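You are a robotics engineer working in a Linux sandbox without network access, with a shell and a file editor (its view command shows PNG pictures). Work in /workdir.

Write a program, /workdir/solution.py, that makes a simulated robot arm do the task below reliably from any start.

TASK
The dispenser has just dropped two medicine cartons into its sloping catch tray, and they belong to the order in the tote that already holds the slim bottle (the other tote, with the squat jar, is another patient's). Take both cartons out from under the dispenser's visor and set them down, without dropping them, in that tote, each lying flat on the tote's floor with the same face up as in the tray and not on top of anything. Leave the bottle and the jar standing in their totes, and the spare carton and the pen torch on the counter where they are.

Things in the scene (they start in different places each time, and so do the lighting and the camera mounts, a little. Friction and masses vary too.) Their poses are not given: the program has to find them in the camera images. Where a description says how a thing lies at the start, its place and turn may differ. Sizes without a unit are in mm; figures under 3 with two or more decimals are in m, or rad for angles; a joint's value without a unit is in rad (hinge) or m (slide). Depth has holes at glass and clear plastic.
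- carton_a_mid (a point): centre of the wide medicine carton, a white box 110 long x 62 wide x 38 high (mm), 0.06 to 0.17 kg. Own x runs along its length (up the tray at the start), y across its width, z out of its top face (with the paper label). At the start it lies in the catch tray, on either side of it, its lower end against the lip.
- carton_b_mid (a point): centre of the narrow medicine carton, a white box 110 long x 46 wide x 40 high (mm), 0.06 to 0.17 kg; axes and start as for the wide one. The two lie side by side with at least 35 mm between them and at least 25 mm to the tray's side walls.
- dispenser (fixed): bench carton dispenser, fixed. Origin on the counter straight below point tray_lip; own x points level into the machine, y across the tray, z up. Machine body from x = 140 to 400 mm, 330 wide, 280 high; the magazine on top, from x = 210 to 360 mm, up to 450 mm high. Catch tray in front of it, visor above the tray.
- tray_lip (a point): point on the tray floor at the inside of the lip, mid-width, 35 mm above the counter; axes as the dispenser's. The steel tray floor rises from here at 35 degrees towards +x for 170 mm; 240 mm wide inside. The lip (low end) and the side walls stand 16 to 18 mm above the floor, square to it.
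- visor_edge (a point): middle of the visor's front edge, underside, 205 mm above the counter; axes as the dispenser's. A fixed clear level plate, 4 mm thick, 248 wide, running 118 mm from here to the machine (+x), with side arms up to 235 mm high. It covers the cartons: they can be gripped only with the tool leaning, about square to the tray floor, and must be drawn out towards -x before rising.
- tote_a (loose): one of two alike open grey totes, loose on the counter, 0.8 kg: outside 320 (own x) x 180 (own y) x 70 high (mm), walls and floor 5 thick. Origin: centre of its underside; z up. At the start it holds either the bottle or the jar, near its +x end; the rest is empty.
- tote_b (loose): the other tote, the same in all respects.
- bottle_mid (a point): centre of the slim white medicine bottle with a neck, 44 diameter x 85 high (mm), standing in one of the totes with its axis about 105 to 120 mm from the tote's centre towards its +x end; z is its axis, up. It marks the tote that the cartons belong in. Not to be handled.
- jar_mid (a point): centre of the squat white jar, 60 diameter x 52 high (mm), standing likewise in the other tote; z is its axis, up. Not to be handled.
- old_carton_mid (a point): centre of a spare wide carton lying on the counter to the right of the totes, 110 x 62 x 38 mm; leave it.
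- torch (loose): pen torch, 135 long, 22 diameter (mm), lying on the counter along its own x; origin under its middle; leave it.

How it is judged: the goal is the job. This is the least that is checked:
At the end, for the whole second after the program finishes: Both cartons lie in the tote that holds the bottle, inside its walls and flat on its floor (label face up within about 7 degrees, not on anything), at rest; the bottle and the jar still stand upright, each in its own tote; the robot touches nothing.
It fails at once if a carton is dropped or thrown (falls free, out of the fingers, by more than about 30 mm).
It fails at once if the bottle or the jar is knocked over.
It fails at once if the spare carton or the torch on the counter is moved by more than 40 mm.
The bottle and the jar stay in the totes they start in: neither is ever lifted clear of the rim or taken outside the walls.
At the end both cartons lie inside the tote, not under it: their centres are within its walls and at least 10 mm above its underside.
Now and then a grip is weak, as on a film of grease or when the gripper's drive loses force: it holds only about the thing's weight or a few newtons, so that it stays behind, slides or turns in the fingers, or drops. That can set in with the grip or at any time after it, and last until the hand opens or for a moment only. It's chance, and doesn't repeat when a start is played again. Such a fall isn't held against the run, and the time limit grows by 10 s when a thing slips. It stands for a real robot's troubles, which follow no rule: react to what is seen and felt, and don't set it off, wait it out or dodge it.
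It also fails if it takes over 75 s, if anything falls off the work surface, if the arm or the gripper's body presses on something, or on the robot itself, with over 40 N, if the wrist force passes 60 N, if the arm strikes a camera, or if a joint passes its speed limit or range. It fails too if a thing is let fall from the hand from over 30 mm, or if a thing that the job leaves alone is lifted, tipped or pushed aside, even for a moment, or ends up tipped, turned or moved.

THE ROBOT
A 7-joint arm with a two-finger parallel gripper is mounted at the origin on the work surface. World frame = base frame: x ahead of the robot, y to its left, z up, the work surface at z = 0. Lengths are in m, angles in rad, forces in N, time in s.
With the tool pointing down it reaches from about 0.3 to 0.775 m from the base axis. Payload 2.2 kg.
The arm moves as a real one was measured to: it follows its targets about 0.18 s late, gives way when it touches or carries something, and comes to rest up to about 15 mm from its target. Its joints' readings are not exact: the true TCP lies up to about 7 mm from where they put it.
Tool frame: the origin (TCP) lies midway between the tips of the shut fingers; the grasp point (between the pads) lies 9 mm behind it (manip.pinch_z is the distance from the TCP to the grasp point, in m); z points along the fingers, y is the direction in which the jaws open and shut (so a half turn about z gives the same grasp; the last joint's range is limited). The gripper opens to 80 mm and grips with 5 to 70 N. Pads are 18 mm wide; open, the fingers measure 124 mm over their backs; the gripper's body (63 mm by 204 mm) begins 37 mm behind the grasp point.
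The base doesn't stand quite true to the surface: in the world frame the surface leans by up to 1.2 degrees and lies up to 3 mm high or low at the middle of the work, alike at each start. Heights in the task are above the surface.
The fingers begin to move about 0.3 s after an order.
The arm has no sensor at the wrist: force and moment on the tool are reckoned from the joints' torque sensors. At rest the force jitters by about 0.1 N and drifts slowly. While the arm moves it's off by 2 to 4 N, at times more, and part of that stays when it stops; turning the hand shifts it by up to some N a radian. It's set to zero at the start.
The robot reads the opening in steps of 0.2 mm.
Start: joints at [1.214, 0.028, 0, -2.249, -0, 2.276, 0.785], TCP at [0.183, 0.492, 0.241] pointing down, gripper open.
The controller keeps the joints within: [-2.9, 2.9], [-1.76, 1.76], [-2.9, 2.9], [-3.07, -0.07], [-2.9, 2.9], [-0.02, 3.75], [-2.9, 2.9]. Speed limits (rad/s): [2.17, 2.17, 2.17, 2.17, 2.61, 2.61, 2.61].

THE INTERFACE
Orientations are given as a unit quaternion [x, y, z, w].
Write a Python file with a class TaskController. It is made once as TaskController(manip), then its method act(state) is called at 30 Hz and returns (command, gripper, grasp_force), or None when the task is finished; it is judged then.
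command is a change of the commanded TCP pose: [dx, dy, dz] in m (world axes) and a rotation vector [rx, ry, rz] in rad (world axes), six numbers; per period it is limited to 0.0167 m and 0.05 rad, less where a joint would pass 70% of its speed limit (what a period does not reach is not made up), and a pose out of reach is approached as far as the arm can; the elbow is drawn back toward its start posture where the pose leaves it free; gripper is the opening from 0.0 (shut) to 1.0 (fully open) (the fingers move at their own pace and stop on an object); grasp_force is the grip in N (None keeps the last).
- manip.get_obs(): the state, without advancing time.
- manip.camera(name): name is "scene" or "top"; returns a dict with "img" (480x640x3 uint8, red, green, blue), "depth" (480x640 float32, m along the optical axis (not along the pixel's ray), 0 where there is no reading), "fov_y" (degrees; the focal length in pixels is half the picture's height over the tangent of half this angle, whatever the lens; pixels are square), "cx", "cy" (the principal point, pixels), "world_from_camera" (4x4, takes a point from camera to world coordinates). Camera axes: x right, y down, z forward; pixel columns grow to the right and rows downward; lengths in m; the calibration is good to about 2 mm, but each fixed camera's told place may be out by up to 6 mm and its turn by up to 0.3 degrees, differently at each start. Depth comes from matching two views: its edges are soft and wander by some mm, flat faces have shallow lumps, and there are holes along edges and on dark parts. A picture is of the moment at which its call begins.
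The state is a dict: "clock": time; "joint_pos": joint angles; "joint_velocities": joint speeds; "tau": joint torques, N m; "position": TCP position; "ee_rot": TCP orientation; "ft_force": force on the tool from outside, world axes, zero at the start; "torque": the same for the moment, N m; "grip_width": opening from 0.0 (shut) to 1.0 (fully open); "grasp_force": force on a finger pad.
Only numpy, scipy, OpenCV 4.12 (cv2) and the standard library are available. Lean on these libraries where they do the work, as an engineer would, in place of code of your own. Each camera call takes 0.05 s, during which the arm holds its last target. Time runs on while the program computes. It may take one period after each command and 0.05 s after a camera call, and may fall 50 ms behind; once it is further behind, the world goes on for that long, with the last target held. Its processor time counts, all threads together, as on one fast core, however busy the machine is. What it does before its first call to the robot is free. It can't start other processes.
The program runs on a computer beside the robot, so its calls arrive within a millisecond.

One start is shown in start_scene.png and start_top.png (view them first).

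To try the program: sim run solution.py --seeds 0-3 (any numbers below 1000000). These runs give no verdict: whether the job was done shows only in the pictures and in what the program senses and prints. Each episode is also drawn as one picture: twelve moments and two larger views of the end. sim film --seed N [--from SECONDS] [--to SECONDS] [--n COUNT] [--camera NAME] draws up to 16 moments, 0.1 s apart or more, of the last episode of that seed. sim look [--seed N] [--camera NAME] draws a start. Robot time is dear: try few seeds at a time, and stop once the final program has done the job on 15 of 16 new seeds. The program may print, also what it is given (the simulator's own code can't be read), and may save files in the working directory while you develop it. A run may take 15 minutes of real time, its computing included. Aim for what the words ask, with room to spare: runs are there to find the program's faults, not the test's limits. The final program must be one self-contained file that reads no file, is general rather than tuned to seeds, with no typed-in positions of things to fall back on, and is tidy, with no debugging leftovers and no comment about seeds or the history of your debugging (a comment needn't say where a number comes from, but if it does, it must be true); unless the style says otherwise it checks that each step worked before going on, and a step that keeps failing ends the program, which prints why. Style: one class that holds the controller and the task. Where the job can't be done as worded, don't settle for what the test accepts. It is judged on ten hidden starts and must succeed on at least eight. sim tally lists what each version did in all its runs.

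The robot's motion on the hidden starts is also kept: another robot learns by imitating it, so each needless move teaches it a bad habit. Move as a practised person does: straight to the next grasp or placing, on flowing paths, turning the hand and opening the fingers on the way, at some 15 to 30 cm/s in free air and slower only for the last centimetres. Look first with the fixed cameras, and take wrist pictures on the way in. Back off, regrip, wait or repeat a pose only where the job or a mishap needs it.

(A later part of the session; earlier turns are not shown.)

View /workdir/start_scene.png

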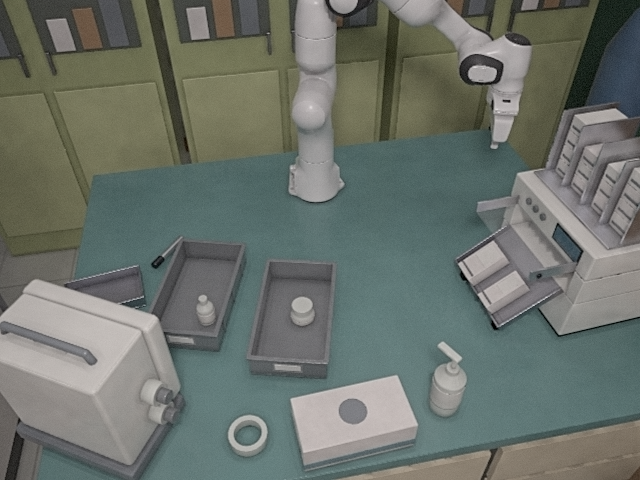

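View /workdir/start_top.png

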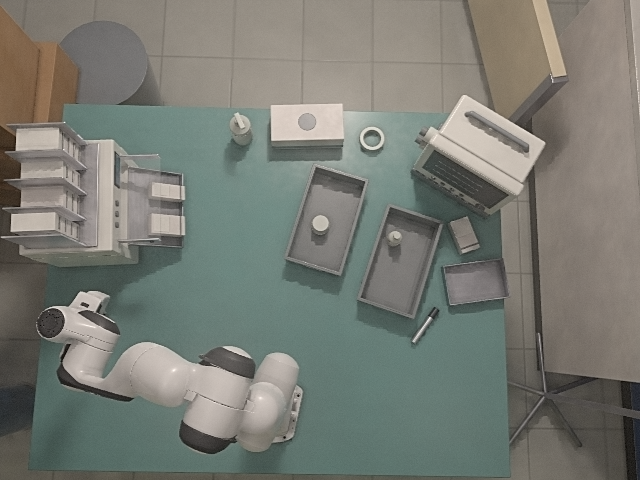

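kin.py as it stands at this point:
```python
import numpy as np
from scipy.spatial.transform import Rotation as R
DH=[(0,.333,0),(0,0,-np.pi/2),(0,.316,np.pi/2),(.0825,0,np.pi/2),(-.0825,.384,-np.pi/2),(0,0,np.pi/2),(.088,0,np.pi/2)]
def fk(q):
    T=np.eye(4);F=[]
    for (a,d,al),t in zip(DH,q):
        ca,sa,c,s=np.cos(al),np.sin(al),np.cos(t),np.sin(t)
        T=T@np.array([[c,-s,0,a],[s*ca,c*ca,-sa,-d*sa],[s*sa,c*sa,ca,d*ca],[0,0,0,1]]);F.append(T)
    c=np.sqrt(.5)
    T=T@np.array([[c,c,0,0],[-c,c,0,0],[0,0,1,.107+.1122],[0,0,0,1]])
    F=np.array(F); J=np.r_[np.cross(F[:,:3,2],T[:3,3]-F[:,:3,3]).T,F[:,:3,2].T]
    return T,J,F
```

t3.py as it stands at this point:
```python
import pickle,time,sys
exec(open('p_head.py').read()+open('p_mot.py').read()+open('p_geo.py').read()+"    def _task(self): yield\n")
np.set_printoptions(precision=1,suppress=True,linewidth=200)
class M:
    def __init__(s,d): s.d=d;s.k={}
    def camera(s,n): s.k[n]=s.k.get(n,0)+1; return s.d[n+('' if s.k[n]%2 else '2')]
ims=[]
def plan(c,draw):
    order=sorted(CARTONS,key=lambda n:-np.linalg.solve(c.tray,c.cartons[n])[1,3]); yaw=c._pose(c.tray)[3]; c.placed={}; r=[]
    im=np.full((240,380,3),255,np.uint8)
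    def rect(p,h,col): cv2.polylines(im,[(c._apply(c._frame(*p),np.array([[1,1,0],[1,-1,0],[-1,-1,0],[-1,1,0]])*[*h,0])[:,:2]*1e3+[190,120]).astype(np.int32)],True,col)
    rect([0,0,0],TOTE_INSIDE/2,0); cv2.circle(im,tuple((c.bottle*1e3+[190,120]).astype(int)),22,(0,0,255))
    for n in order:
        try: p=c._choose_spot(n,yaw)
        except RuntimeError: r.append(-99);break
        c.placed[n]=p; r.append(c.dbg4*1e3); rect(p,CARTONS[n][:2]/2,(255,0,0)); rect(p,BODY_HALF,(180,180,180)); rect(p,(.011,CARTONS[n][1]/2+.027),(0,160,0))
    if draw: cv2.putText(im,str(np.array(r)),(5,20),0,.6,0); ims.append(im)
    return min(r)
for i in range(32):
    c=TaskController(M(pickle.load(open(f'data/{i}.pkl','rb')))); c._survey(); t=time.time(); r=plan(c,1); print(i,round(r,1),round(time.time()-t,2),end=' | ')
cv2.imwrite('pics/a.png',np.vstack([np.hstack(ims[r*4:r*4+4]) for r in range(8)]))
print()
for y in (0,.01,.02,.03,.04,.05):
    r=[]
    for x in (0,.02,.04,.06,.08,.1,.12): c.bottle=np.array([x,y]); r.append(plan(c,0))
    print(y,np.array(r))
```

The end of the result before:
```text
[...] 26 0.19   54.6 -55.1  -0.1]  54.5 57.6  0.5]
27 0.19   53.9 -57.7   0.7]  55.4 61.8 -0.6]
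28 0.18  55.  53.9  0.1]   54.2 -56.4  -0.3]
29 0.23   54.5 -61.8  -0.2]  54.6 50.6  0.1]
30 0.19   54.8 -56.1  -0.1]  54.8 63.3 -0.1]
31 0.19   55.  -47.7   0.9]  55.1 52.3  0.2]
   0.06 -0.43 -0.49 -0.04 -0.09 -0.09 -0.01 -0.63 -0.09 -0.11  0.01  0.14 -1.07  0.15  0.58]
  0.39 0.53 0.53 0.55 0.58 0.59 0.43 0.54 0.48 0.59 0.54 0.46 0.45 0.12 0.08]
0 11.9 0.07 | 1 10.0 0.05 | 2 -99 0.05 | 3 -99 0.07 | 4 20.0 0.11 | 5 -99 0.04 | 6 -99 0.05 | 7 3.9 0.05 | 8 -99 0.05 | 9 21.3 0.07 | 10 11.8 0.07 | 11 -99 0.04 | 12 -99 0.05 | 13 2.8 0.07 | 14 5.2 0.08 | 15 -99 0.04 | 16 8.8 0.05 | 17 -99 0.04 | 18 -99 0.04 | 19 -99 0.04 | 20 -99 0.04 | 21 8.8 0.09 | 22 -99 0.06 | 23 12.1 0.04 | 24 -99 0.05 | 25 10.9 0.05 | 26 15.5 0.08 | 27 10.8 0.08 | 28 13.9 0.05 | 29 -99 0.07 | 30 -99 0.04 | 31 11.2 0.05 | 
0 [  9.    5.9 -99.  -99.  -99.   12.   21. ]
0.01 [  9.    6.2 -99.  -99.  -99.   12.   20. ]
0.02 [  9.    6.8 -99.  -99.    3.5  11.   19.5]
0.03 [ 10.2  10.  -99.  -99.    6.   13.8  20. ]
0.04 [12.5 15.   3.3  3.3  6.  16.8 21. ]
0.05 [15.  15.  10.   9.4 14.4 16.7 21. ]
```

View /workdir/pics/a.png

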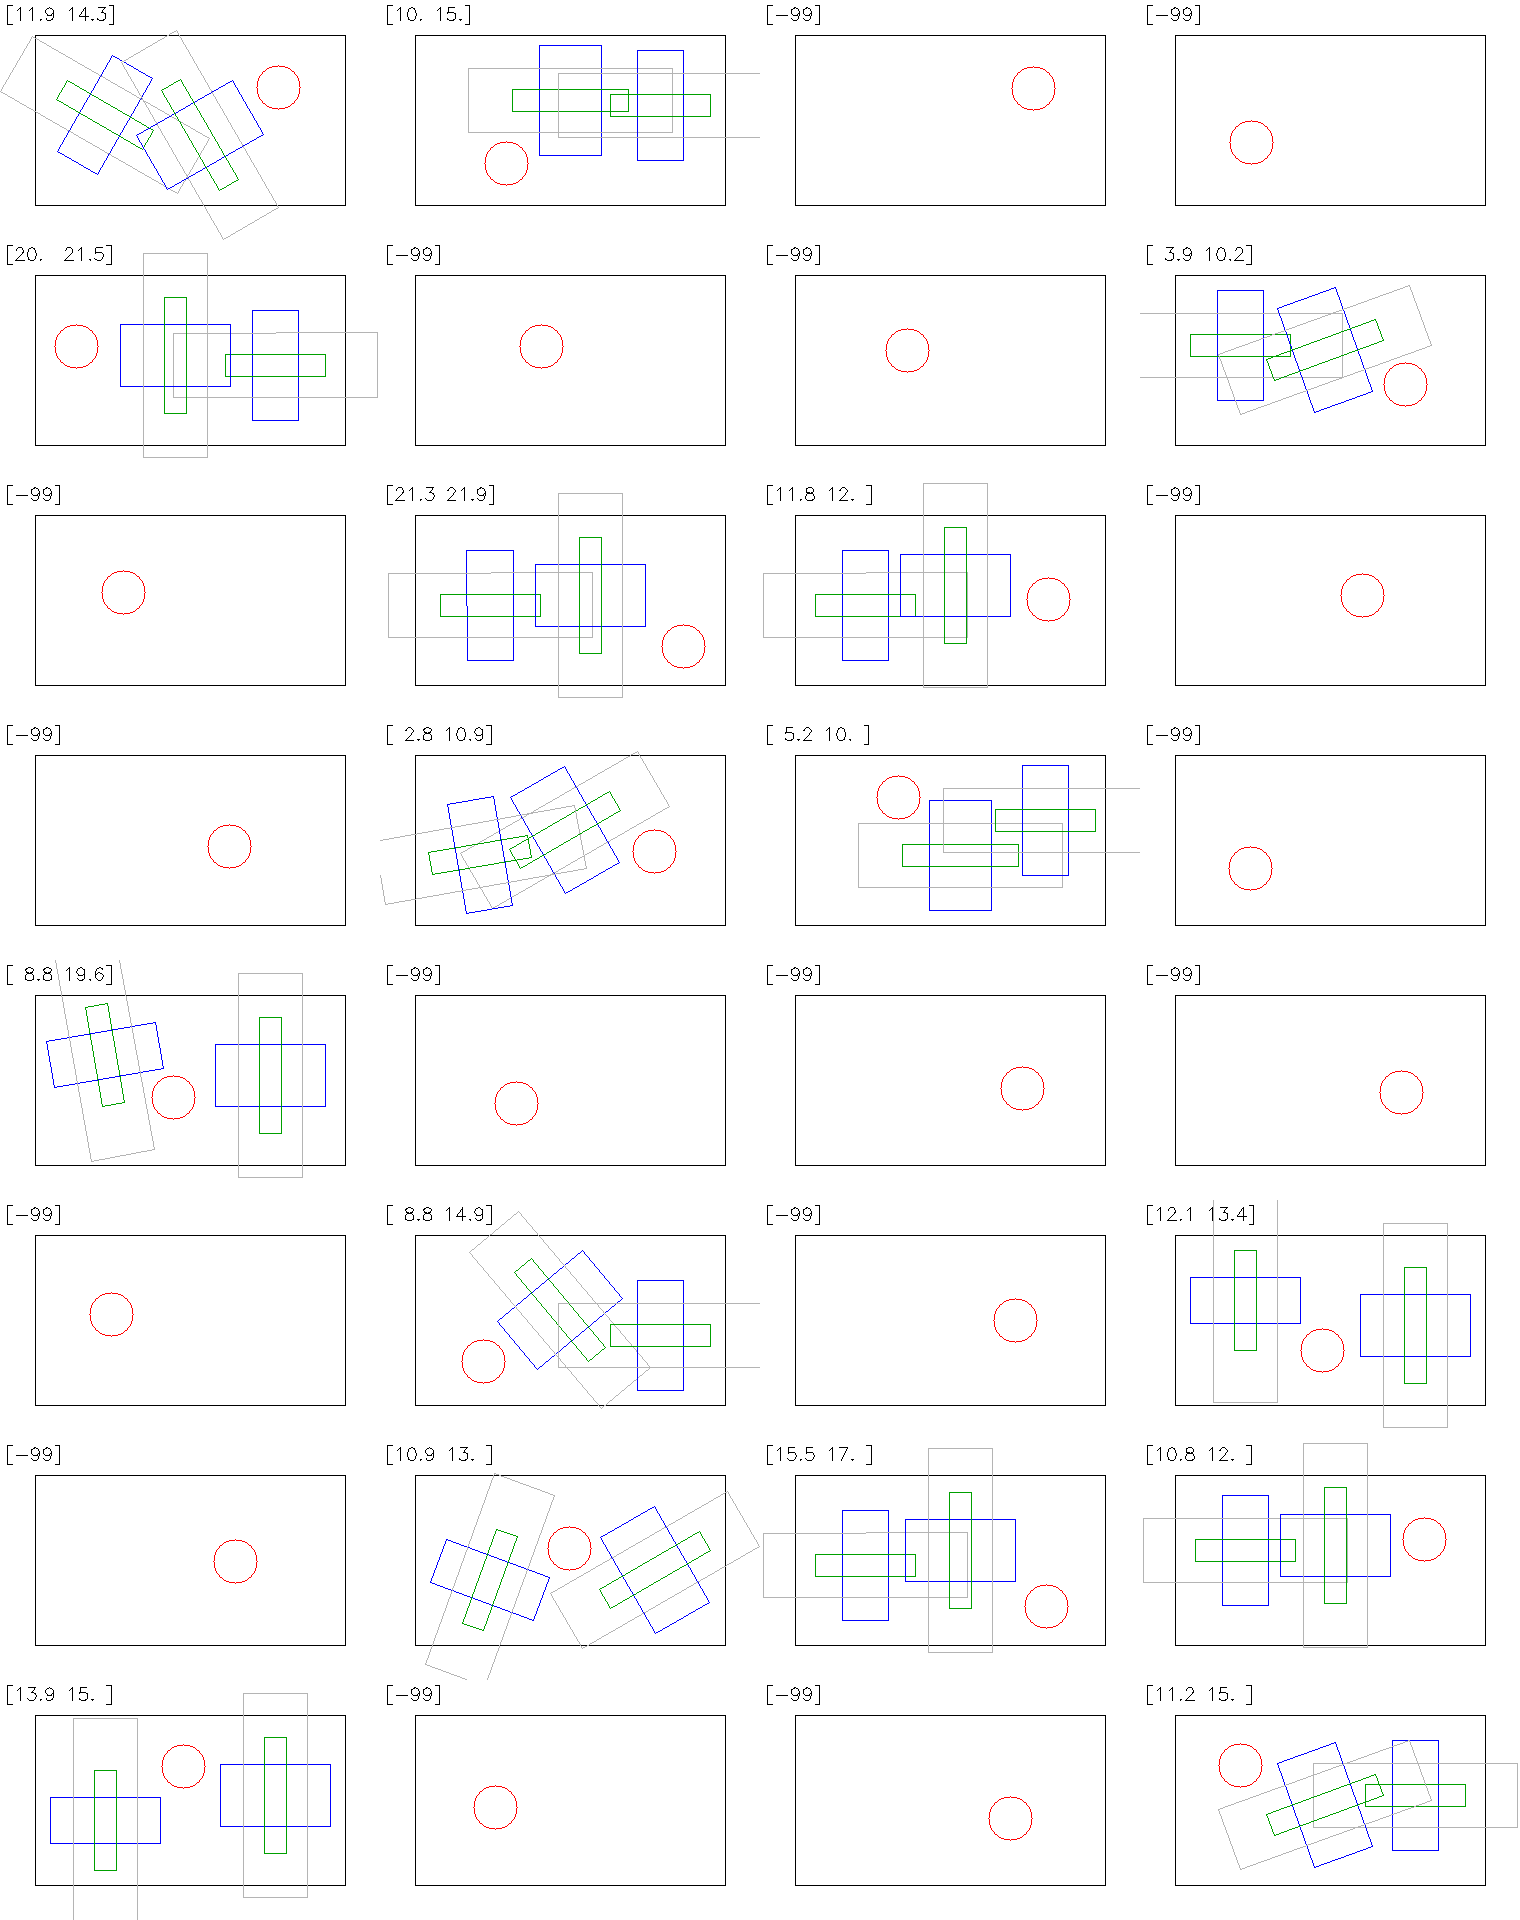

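```bash
cd /workdir; cat > p_probe.py <<'E'
    def _touch(self, start, end, label, limit=7):
        yield from self._follow([(start, 0.1)]); yield from self._hold(0.3, correct=True)
        d = (end - start)[:3] / np.linalg.norm((end - start)[:3]); rec = []
        def watch(p):
            rec.append((self._hand()[:3, 3] @ d, -self.state['ft_force'] @ d))
            return len(rec) > 15 and rec[-1][1] - rec[14][1] > limit
        hit = yield from self._follow([(end, 0.02)], watch)
        print(label, hit, np.round(self._apply(np.linalg.inv(self.dispenser), self._hand()[:3, 3]) * 1e3, 1), np.round(np.degrees(self.error[3:]),1))
        self.rec[label] = np.array(rec)
        yield from self._follow([(start, 0.1)])

    def _task(self):
        import pickle
        self.rec = {}
        self._survey()
        for n in CAMERAS: self._sight_hand(n)
        self.target = self._pose(self._hand() @ np.diag([1, -1, -1, 1]), near_yaw=1.2)
        D = self.dispenser; F = D @ self._frame(0, 0, -np.pi / 2)
        def P(x, y, z, turn=0): return np.r_[self._apply(D, np.array([x, y, z])), self._pose(D)[3] + turn, 0, 0]
        self.opening = 0.04
        yield from self._follow([(P(-.09, .2, .24), .2), (P(-.07, 0, .22, -np.pi / 2), .2)])
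        yield from self._hold(.3, correct=True)
        for n in CAMERAS * 2: self._sight_hand(n)
        print(self.state['grip_width'] * 80)
        for h in (.004, .012, .020, .028, .036, .041):
            yield from self._touch(P(-.035, 0, .209 - h, -np.pi / 2), P(.01, 0, .209 - h, -np.pi / 2), 'finger%d' % (h * 1e3))
        yield from self._touch(P(-.035, 0, .18, -np.pi / 2), P(-.035, 0, .14, -np.pi / 2), 'face')
        yield from self._follow([(P(-.11, 0, .18, -np.pi / 2), .2), (P(-.10, 0, .17), .2), (P(-.03, 0, .17), .1)])
        for n in CAMERAS * 2: self._sight_hand(n)
        for h in (.030, .051, .060, .075):
            yield from self._touch(P(-.022, 0, .209 - h), P(.03, 0, .209 - h), 'side%d' % (h * 1e3))
        yield from self._follow([(P(-.08, 0, .17), .2)])
        self.opening = 0
        B = self.tote @ self._frame(*self.bottle, 0); y = self._nearest_yaw(B, self.target[3])
        def Q(x, z): return np.r_[self._apply(B, np.array([x, 0, z])), y, 0, 0]
        s = -np.sign(self.bottle[0])
        yield from self._follow([(Q(s*.027, .13), .2)]); yield from self._hold(.3, correct=True)
        for n in CAMERAS * 2: self._sight_hand(n)
        yield from self._touch(Q(s*.027, .11), Q(s*.027, .04), 'shoulder', 4)
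        yield from self._follow([(Q(s*.1, .11), .2)])
        yield from self._touch(Q(s*.1, .04), Q(s*.1, -.02), 'floor')
        pickle.dump(self.rec, open('data/probe.pkl', 'wb'))

E
cat p_head.py p_mot.py p_probe.py p_geo.py > probe.py; sim run probe.py --seeds 10
```

```text
seed 10: ran (52.09 s, 0.26 s of it while the program computed)
  peaks (forces smoothed over 0.04 s; joint_speed as a share of its limit): {'wrist_N': 13.03, 'joint_speed': 0.39}
  printed:
    sight top 0.0 [-0.96043748 -0.9508564 ] 0.3 [0. 0. 0.]
    sight scene 0.0 [-0.24004022 -0.11830694] 0.4 [2.33972009 2.29358739 0.93402002]
    sight top 3.86 [-1.95560964 -9.6270034 ] 136.0 [2.20988213 1.88075434 1.27202381]
    sight top 3.86 [-2.016472   -9.71251871] 137.6 [2.20988213 1.88075434 1.27202381]
    40.009937888198756
    finger4 True [-13.7   0.6 204.5] [-0.4  0.2  0.1]
    finger12 True [-15.4  -0.8 196. ] [ 0.  -0.1 -0.7]
    finger20 True [-17.6  -0.5 188. ] [-0.3  0.5 -0.4]
    finger28 True [-2.020e+01  1.000e-01  1.828e+02] [-0.4  0.6 -0.5]
    finger36 True [-23.6   2.  177. ] [-0.4  0.7 -0.5]
    finger41 True [-24.5   3.5 170. ] [-0.1 -0.  -0.5]
    face True [-3.480e+01 -1.000e-01  1.651e+02] [-0.1  0.4 -0. ]
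    sight scene 25.89 [ 0.18724093 -0.35850324] 0.1 [2.20988213 1.88075434 1.27202381]
    sight scene 25.89 [ 0.02205466 -0.03566716] 0.0 [1.89084923 2.29391618 1.93260058]
    side30 True [1.030e+01 1.000e-01 1.794e+02] [ 0.4 -0.5 -0.1]
    side51 True [  2.3   0.  158. ] [-0.  -0.4 -0.1]
    side60 True [ 1.800e+00 -1.000e-01  1.494e+02] [ 0.1 -0.4  0.3]
    side75 True [ -1.3  -1.  133.8] [-0.2  0.2 -0.9]
    sight scene 41.96 [0.75523819 0.07636826] 0.8 [1.87532956 2.32000096 1.97011516]
    sight scene 41.96 [0.22498897 0.03494093] 0.4 [1.99449953 3.79239849 1.63632265]
    shoulder True [-182.2 -228.4   62.9] [ 0.   0.1 -0. ]
    floor True [-253.1 -218.6   27.1] [ 0.1  0.6 -0. ]
seed 10 drawn, picture: /workdir/pics/film_37_10.png
1 run
```

```bash
cd /workdir; python3 - <<'E'
import pickle,numpy as np
np.set_printoptions(precision=1,suppress=True,linewidth=220)
for k,r in pickle.load(open('data/probe.pkl','rb')).items():
    print(k,len(r)); s=r[::-1][::3][::-1][-22:]; print('  x',(s[:,0]-r[-1,0])*1e3); print('  f',s[:,1])
E
```

View /workdir/pics/film_37_10.png

```text
finger4 43
  x [-19.8 -19.4 -19.1 -18.4 -17.7 -16.8 -15.6 -14.1 -12.5 -10.9  -9.1  -6.9  -4.4  -1.9   0. ]
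  f [-2.  -2.2 -1.3 -1.2 -1.6 -3.2 -1.6 -1.3  0.1 -1.7 -3.3 -2.8 -1.9 -2.9  4.1]
finger12 46
  x [-20.2 -20.4 -20.3 -20.1 -19.6 -19.1 -18.5 -17.8 -16.2 -13.2  -9.6  -6.1  -3.1  -0.8  -0.1   0. ]
  f [-1.6 -2.2 -1.5 -1.7 -2.  -2.8 -2.7 -3.1 -2.6 -1.8 -1.1 -0.1 -0.5 -1.1  1.6  4.1]
finger20 39
  x [-17.7 -17.7 -17.6 -17.3 -16.9 -16.4 -15.8 -14.7 -12.3  -8.9  -5.3  -2.1   0. ]
  f [-3.3 -3.3 -2.7 -2.1 -1.9 -2.9 -1.9 -1.7 -1.4 -1.7 -3.3 -2.3  6.6]
finger28 37
  x [-15.4 -15.3 -15.1 -14.8 -14.5 -14.  -13.4 -12.8 -11.6  -9.3  -6.2  -2.8   0. ]
  f [-3.2 -2.9 -2.9 -3.6 -3.  -2.6 -2.4 -2.7 -1.3 -3.1 -2.9 -2.4  8.8]
finger36 36
  x [ -9.8 -10.1 -10.3 -10.2  -9.9  -9.3  -8.6  -7.9  -7.   -5.   -2.1   0. ]
  f [-2.5 -1.5 -0.9 -1.5 -1.3 -1.4 -2.4 -3.4 -2.1 -0.7 -2.6  6.3]
finger41 40
  x [-6.1 -6.2 -7.  -8.  -8.5 -8.2 -7.5 -6.8 -6.  -5.3 -3.7 -1.1  0.2  0. ]
  f [-3.8 -3.7 -4.1 -3.5 -2.6 -1.7 -0.4 -0.8 -0.7 -0.6 -1.7 -1.6  2.7  6.4]
face 44
  x [-14.5 -15.5 -15.1 -14.  -13.1 -12.4 -11.6 -10.8  -9.4  -7.   -3.5  -0.6  -0.3  -0.2   0. ]
  f [-0.8 -1.1  0.3  0.3  0.8 -1.  -0.8  0.3  1.9  1.5 -0.2  2.3  3.8  5.4  7. ]
side30 69
  x [-30.5 -30.5 -30.2 -29.3 -28.  -26.6 -25.2 -23.9 -22.3 -20.2 -17.6 -15.  -12.4 -10.   -7.8  -5.8  -3.8  -1.9   0.   -0.   -0.    0. ]
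  f [ 1.   0.9  0.6  0.5  1.6 -0.3 -0.   0.9  0.8  1.  -0.1 -0.2 -0.6  0.4  0.8 -0.5 -0.9 -0.1  0.9  3.1  5.3  8.6]
side51 55
  x [-27.8 -27.8 -27.8 -27.5 -26.4 -24.5 -21.8 -18.9 -16.4 -14.2 -11.9  -9.7  -7.6  -5.5  -3.4  -1.4  -0.2   0.1   0. ]
  f [ 1.9  0.8  0.6  0.5 -0.4  1.   0.9  1.   2.3  0.4  0.   0.1  0.1 -0.5  0.   1.3  4.2  6.4  8.6]
side60 56
  x [-24.8 -25.  -25.  -25.  -25.  -25.  -24.7 -23.1 -19.7 -15.5 -11.6  -8.5  -6.3  -4.3  -2.3  -1.1  -0.7  -0.1   0. ]
  f [ 0.2  0.6  0.6  0.5  0.9  1.3  1.   1.3  0.7 -0.8  1.7  1.5  2.   2.   2.5  2.8  4.1  5.5  8.7]
side75 43
  x [-22.2 -22.1 -22.1 -22.1 -22.2 -22.2 -21.9 -20.1 -16.6 -12.5  -8.9  -6.3  -4.2  -2.1   0. ]
  f [-0.7 -0.8 -0.7 -0.2 -1.  -0.7 -1.   0.8  1.1  1.   1.4  1.7  1.9  1.9  6.6]
shoulder 88
  x [-39.2 -38.3 -37.  -34.9 -31.8 -28.5 -25.6 -23.4 -21.8 -20.3 -18.5 -16.5 -14.2 -11.9  -9.8  -8.   -6.2  -4.3  -2.2  -0.3  -0.3   0. ]
  f [-0.7 -0.4 -0.2  0.8  1.8  3.2  1.  -1.1 -0.5  0.4  0.5  1.   0.5 -0.6 -0.4 -0.6  1.2  0.1  2.2  3.5  1.7  4.3]
floor 43
  x [-12.9 -13.  -13.  -12.9 -12.2 -10.8  -8.7  -6.3  -3.8  -1.6  -1.   -0.8  -0.6  -0.3   0. ]
  f [-1.8 -1.7 -1.5 -0.8  0.2  1.3  1.1  0.4  0.8 -0.5  2.9  3.6  4.2  5.9  7.9]
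```

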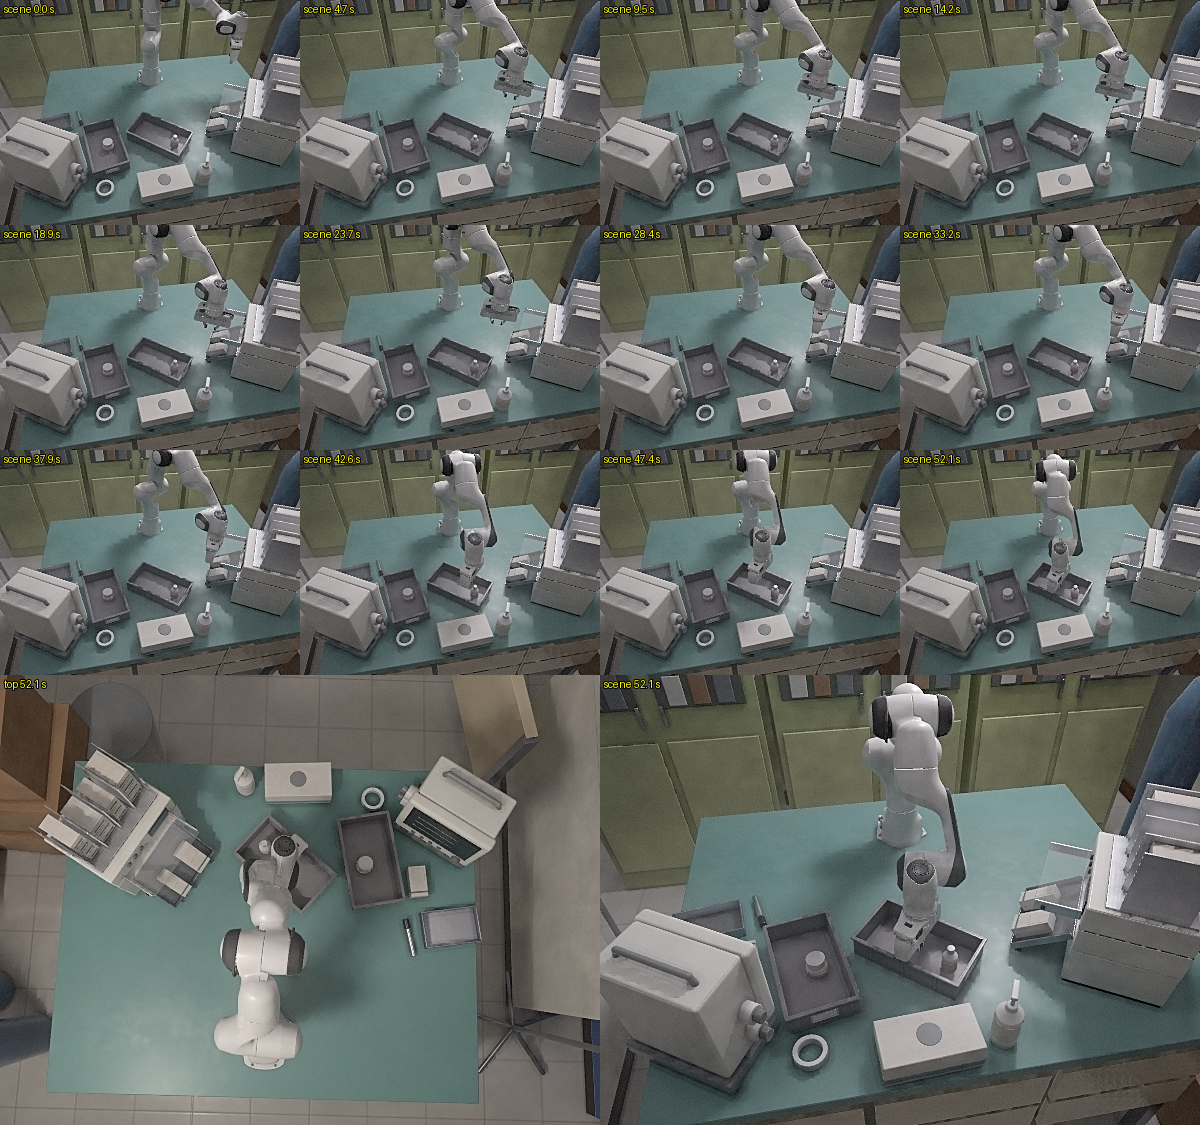

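```bash
cd /workdir; cat > a5.py <<'E'
from kin import *
import pickle
from scipy.optimize import least_squares
np.set_printoptions(precision=4,suppress=True,linewidth=160)
S=[]
for n in('0.1749','0.1864'):
    log=pickle.load(open(f'data/e1_{n}.pkl','rb'))['log']
    t=np.array([l[0]['clock'] for l in log]); q=np.array([l[0]['joint_pos'] for l in log]); qc=[];Js=[]
    for i,(st,p,r) in enumerate(log):
        x=np.array([np.interp(t[i]+.18,t,q[:,j]) for j in range(7)])
        for k in range(3):
            T,J,_=fk(x); x=x+np.linalg.pinv(J)@np.r_[p-T[:3,3],(R.from_quat(r)*R.from_matrix(T[:3,:3]).inv()).as_rotvec()]
        qc.append(x);Js.append(J)
    S.append((t,q,np.array(qc),np.array(Js)))
def act(t,qc,q0,x):
    d=x[:7];T=x[7:14];tau=x[14]; tt=np.arange(0,t[-1]+.02,1/60)
    u=np.array([np.interp(tt-tau,t,qc[:,j]) for j in range(7)]).T
    q=q0.copy();o=[];a=(1-np.exp(-1/60/T))
    for i in range(len(tt)):
        o.append(q); e=u[i]-q; q=q+np.sign(e)*np.maximum(abs(e)-d,0)*a
    o=np.array(o); return np.array([np.interp(t,tt,o[:,j]) for j in range(7)]).T
for s_ in ([S[0]],[S[1]]):
  s=least_squares(lambda x:np.concatenate([(np.einsum('nij,nj->ni',J,act(t,qc,q[0],x)-q)*[1,1,1,.2,.2,.2]).ravel() for t,q,qc,J in s_]),[.01]*7+[.1]*7+[.05],bounds=(1e-4,1),loss='soft_l1',f_scale=.001,x_scale=[.01]*7+[.1]*8)
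  print(s.x,s.fun.reshape(-1,6).std(0))
t,q,qc,J=S[0]
for j in (3,1): 
  print(j)
  for i in range(130,300,5): print('%.2f %.4f %.3f'%(t[i],qc[i,j]-q[i,j],(q[i+1,j]-q[i-1,j])/(t[i+1]-t[i-1])),end=' | ')
E
python3 a5.py
```

```text
[0.003  0.0139 0.0018 0.0164 0.0143 0.0123 0.0206 0.0789 0.1549 0.0841 0.1429 0.0917 0.0952 0.1026 0.1114] [0.0025 0.0022 0.0035 0.0016 0.0015 0.0011]
[0.0029 0.021  0.0027 0.0216 0.0155 0.0094 0.0226 0.0568 0.1079 0.0558 0.1106 0.0609 0.0808 0.0761 0.1364] [0.0015 0.0014 0.0017 0.0013 0.001  0.001 ]
3
4.53 0.0204 0.043 | 4.70 0.0153 0.017 | 4.87 0.0125 0.009 | 5.13 0.0002 0.002 | 5.30 -0.0274 -0.001 | 5.47 -0.0445 -0.099 | 5.63 -0.0352 -0.122 | 5.80 -0.0214 -0.066 | 5.97 -0.0151 -0.017 | 6.13 -0.0144 0.000 | 6.30 -0.0148 -0.000 | 6.47 -0.0152 0.000 | 6.73 0.0273 0.000 | 6.90 0.1262 0.138 | 7.07 0.1968 0.527 | 7.23 0.1898 0.698 | 7.40 0.1024 0.534 | 7.57 0.0440 0.175 | 7.73 0.0288 0.031 | 7.90 0.0255 0.006 | 8.17 0.0170 -0.000 | 8.33 -0.0482 0.000 | 8.50 -0.1375 -0.165 | 8.67 -0.1736 -0.438 | 8.83 -0.1492 -0.500 | 9.00 -0.0847 -0.372 | 9.17 -0.0419 -0.148 | 9.33 -0.0295 -0.032 | 9.50 -0.0266 -0.005 | 9.77 -0.0276 0.000 | 9.93 -0.0383 -0.007 | 10.10 -0.0559 -0.047 | 10.27 -0.0719 -0.117 | 10.43 -0.0832 -0.174 | 1
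4.53 0.0125 0.017 | 4.70 0.0096 -0.000 | 4.87 0.0075 -0.000 | 5.13 0.0052 0.000 | 5.30 0.0074 0.009 | 5.47 0.0141 0.053 | 5.63 0.0182 0.104 | 5.80 0.0089 0.107 | 5.97 -0.0042 0.041 | 6.13 -0.0062 0.000 | 6.30 -0.0062 -0.000 | 6.47 -0.0061 -0.000 | 6.73 0.0213 -0.000 | 6.90 0.0850 0.066 | 7.07 0.1332 0.298 | 7.23 0.1304 0.432 | 7.40 0.0732 0.366 | 7.57 0.0304 0.150 | 7.73 0.0178 0.024 | 7.90 0.0174 -0.000 | 8.17 0.0116 -0.000 | 8.33 -0.0477 -0.000 | 8.50 -0.1337 -0.164 | 8.67 -0.1744 -0.475 | 8.83 -0.1485 -0.578 | 9.00 -0.0745 -0.422 | 9.17 -0.0291 -0.130 | 9.33 -0.0219 -0.000 | 9.50 -0.0219 0.000 | 9.77 -0.0225 0.000 | 9.93 -0.0300 0.000 | 10.10 -0.0441 -0.014 | 10.27 -0.0583 -0.064 | 10.43 -0.0682 -0.114 |
```

```bash
cd /workdir; cat > t4.py <<'E'
import numpy as np,time
from multiprocessing import Pool
exec(open('p_head.py').read()+open('p_mot.py').read()+open('p_geo.py').read()+"    def _task(self): yield\n")
np.set_printoptions(precision=1,suppress=True,linewidth=200)
gap=TaskController._gap
def single(p,w,b,G):
    s=p[:,:3]; h=s.copy(); h[:,0]+=p[:,3]*np.cos(s[:,2]); h[:,1]+=p[:,3]*np.sin(s[:,2])
    c,sn=abs(np.cos(s[:,2])),abs(np.sin(s[:,2])); B=np.r_[b,0]
    r=[gap(s,(.055,w/2),B,(0,0))-.022-.002,gap(h,(.011,w/2+G+.024),B,(0,0))-.022-.002,gap(h,(.019,.102),B,(0,0))-.014-.002]
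    for q,hf in((s,(.055,w/2)),(h,(.011,w/2+G+.026))):
        r+=[.155-abs(q[:,0])-hf[0]*c-hf[1]*sn,.085-abs(q[:,1])-hf[0]*sn-hf[1]*c]
    return np.min(r,0),h
def room(P,w1,w2,b,G):
    r1,h1=single(P[:,:4],w1,b,G); r2,h2=single(P[:,4:],w2,b,G)
    return np.min([r1,r2,gap(P[:,4:7],(.055,w2/2),P[:,:3],(.055,w1/2)),gap(h2,(.01,w2/2+G+.0165),P[:,:3],(.055,w1/2))],0)
def opt(a):
    b,w1,w2,off=a; rng=np.random.default_rng(0); hi=np.array([.125,.06,np.pi,off]*2)
    P=rng.uniform(-hi,hi,(60000,8)); r=room(P,w1,w2,b,.003); i=np.argsort(-r)[:1500];P,r=P[i],r[i]
    for k in range(160):
        Q=P+rng.normal(size=P.shape)*np.array([1,1,18,1]*2)*.008*.98**k; Q[:,3::4]=Q[:,3::4].clip(-off,off); q=room(Q,w1,w2,b,.003); m=q>r;P[m]=Q[m];r[m]=q[m]
        if k%20==19: i=np.argsort(-r)[:750]; P,r=np.r_[P[i],P[i]],np.r_[r[i],r[i]]
    return r.max()*1e3
X=np.arange(0,.121,.01);Y=(0,.01,.02,.035,.05)
with Pool(4) as p:
  for off in (0,.012,.02):
    o=[np.array(p.map(opt,[((x,y),*w,off) for y in Y for x in X])).reshape(len(Y),-1) for w in((.062,.046),(.046,.062))]
    print('off',off,'wide first\n',o[0],'\nnarrow first\n',o[1])
E
OMP_NUM_THREADS=1 python3 t4.py
```

```text
off 0 wide first
 [[14.1 15.5 11.3  7.1  5.   7.2  9.3 11.4 13.3 15.8 18.4 20.9 23.3]
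 [14.1 15.5 11.5  8.   6.   7.8  9.9 12.1 14.2 16.2 18.7 21.4 23.9]
 [14.3 16.2 12.9 10.   7.7  9.1 11.  13.2 15.2 17.2 19.4 22.  24.7]
 [17.2 18.8 16.3 13.6 11.1 10.9 13.  15.  17.1 19.5 21.4 23.4 25.6]
 [20.8 22.7 19.6 17.7 15.  13.3 15.2 17.1 19.3 21.7 23.8 25.9 27.2]] 
narrow first
 [[14.1 15.5 11.3  7.1  5.   7.4  9.4 11.4 13.4 16.1 18.7 21.2 22.8]
 [14.1 15.5 11.5  8.   6.3  8.  10.1 12.2 14.4 16.4 19.1 21.7 23.3]
 [14.3 16.2 12.9 10.   7.7  9.4 11.4 13.4 15.4 17.3 19.7 22.1 23.3]
 [17.2 18.8 16.3 13.6 11.1 11.  13.2 15.2 17.5 19.8 21.6 23.5 25.1]
 [20.8 22.7 19.6 17.7 15.  12.9 15.3 17.4 19.5 21.8 23.7 25.8 27.1]]
off 0.012 wide first
 [[14.9 16.7 12.7  8.6  7.9  9.6 11.6 13.5 15.7 18.  20.2 22.1 24.8]
 [15.9 16.8 13.6 10.6  9.  11.  12.7 14.4 16.6 18.6 20.9 22.5 25. ]
 [16.5 18.7 15.4 13.1  9.9 11.7 14.  15.8 17.5 19.4 21.6 23.5 25.4]
 [20.3 21.7 19.  16.  13.4 12.6 15.3 17.7 20.1 21.8 23.6 25.6 26.7]
 [22.9 25.  22.1 20.  18.1 15.4 17.4 19.6 21.8 23.8 25.8 28.1 29.3]] 
narrow first
 [[14.8 16.7 12.7  8.6  7.8  9.7 11.7 13.9 15.9 18.1 20.3 22.4 24.6]
 [15.9 16.9 13.6 10.5  8.1 11.  12.9 14.4 16.5 19.  21.  23.2 25.4]
 [16.5 18.7 15.4 13.1  9.9 12.  14.2 16.  17.6 19.7 21.9 24.1 25.4]
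 [20.3 21.7 19.  15.9 13.4 12.6 15.  17.8 20.2 22.1 23.5 25.7 26.7]
 [22.9 25.  22.1 20.  18.1 15.5 16.9 19.3 21.5 23.8 25.9 28.1 29.3]]
off 0.02 wide first
 [[14.8 16.7 13.   9.9  9.7 11.6 13.4 15.3 17.4 19.7 21.9 23.2 25.1]
 [16.  17.8 14.9 12.7  9.7 12.5 14.6 16.7 18.4 20.3 22.5 24.1 25.4]
 [18.5 19.8 17.7 14.6 11.6 12.6 15.1 17.9 20.  21.7 23.3 24.9 25.9]
 [21.6 23.6 20.6 17.8 15.2 13.9 16.1 18.9 21.2 23.9 25.3 27.2 27.9]
 [24.7 26.6 24.  21.6 19.6 17.7 18.7 20.8 23.1 25.4 27.4 28.9 29.9]] 
narrow first
 [[14.8 16.6 13.   9.9 10.1 11.5 13.4 15.5 17.5 19.8 22.1 24.3 26. ]
 [16.  18.  14.9 12.7  9.9 12.7 14.8 16.4 18.3 20.5 22.7 25.1 26. ]
 [18.5 19.8 17.7 14.6 11.6 12.9 15.6 18.  20.  21.8 23.2 25.6 26. ]
 [21.6 23.6 20.6 17.8 15.2 15.  17.1 18.8 21.5 24.2 25.5 27.2 28. ]
 [24.8 26.6 24.  21.7 19.6 17.7 18.3 20.5 22.8 25.1 27.2 28.9 29.9]]
```

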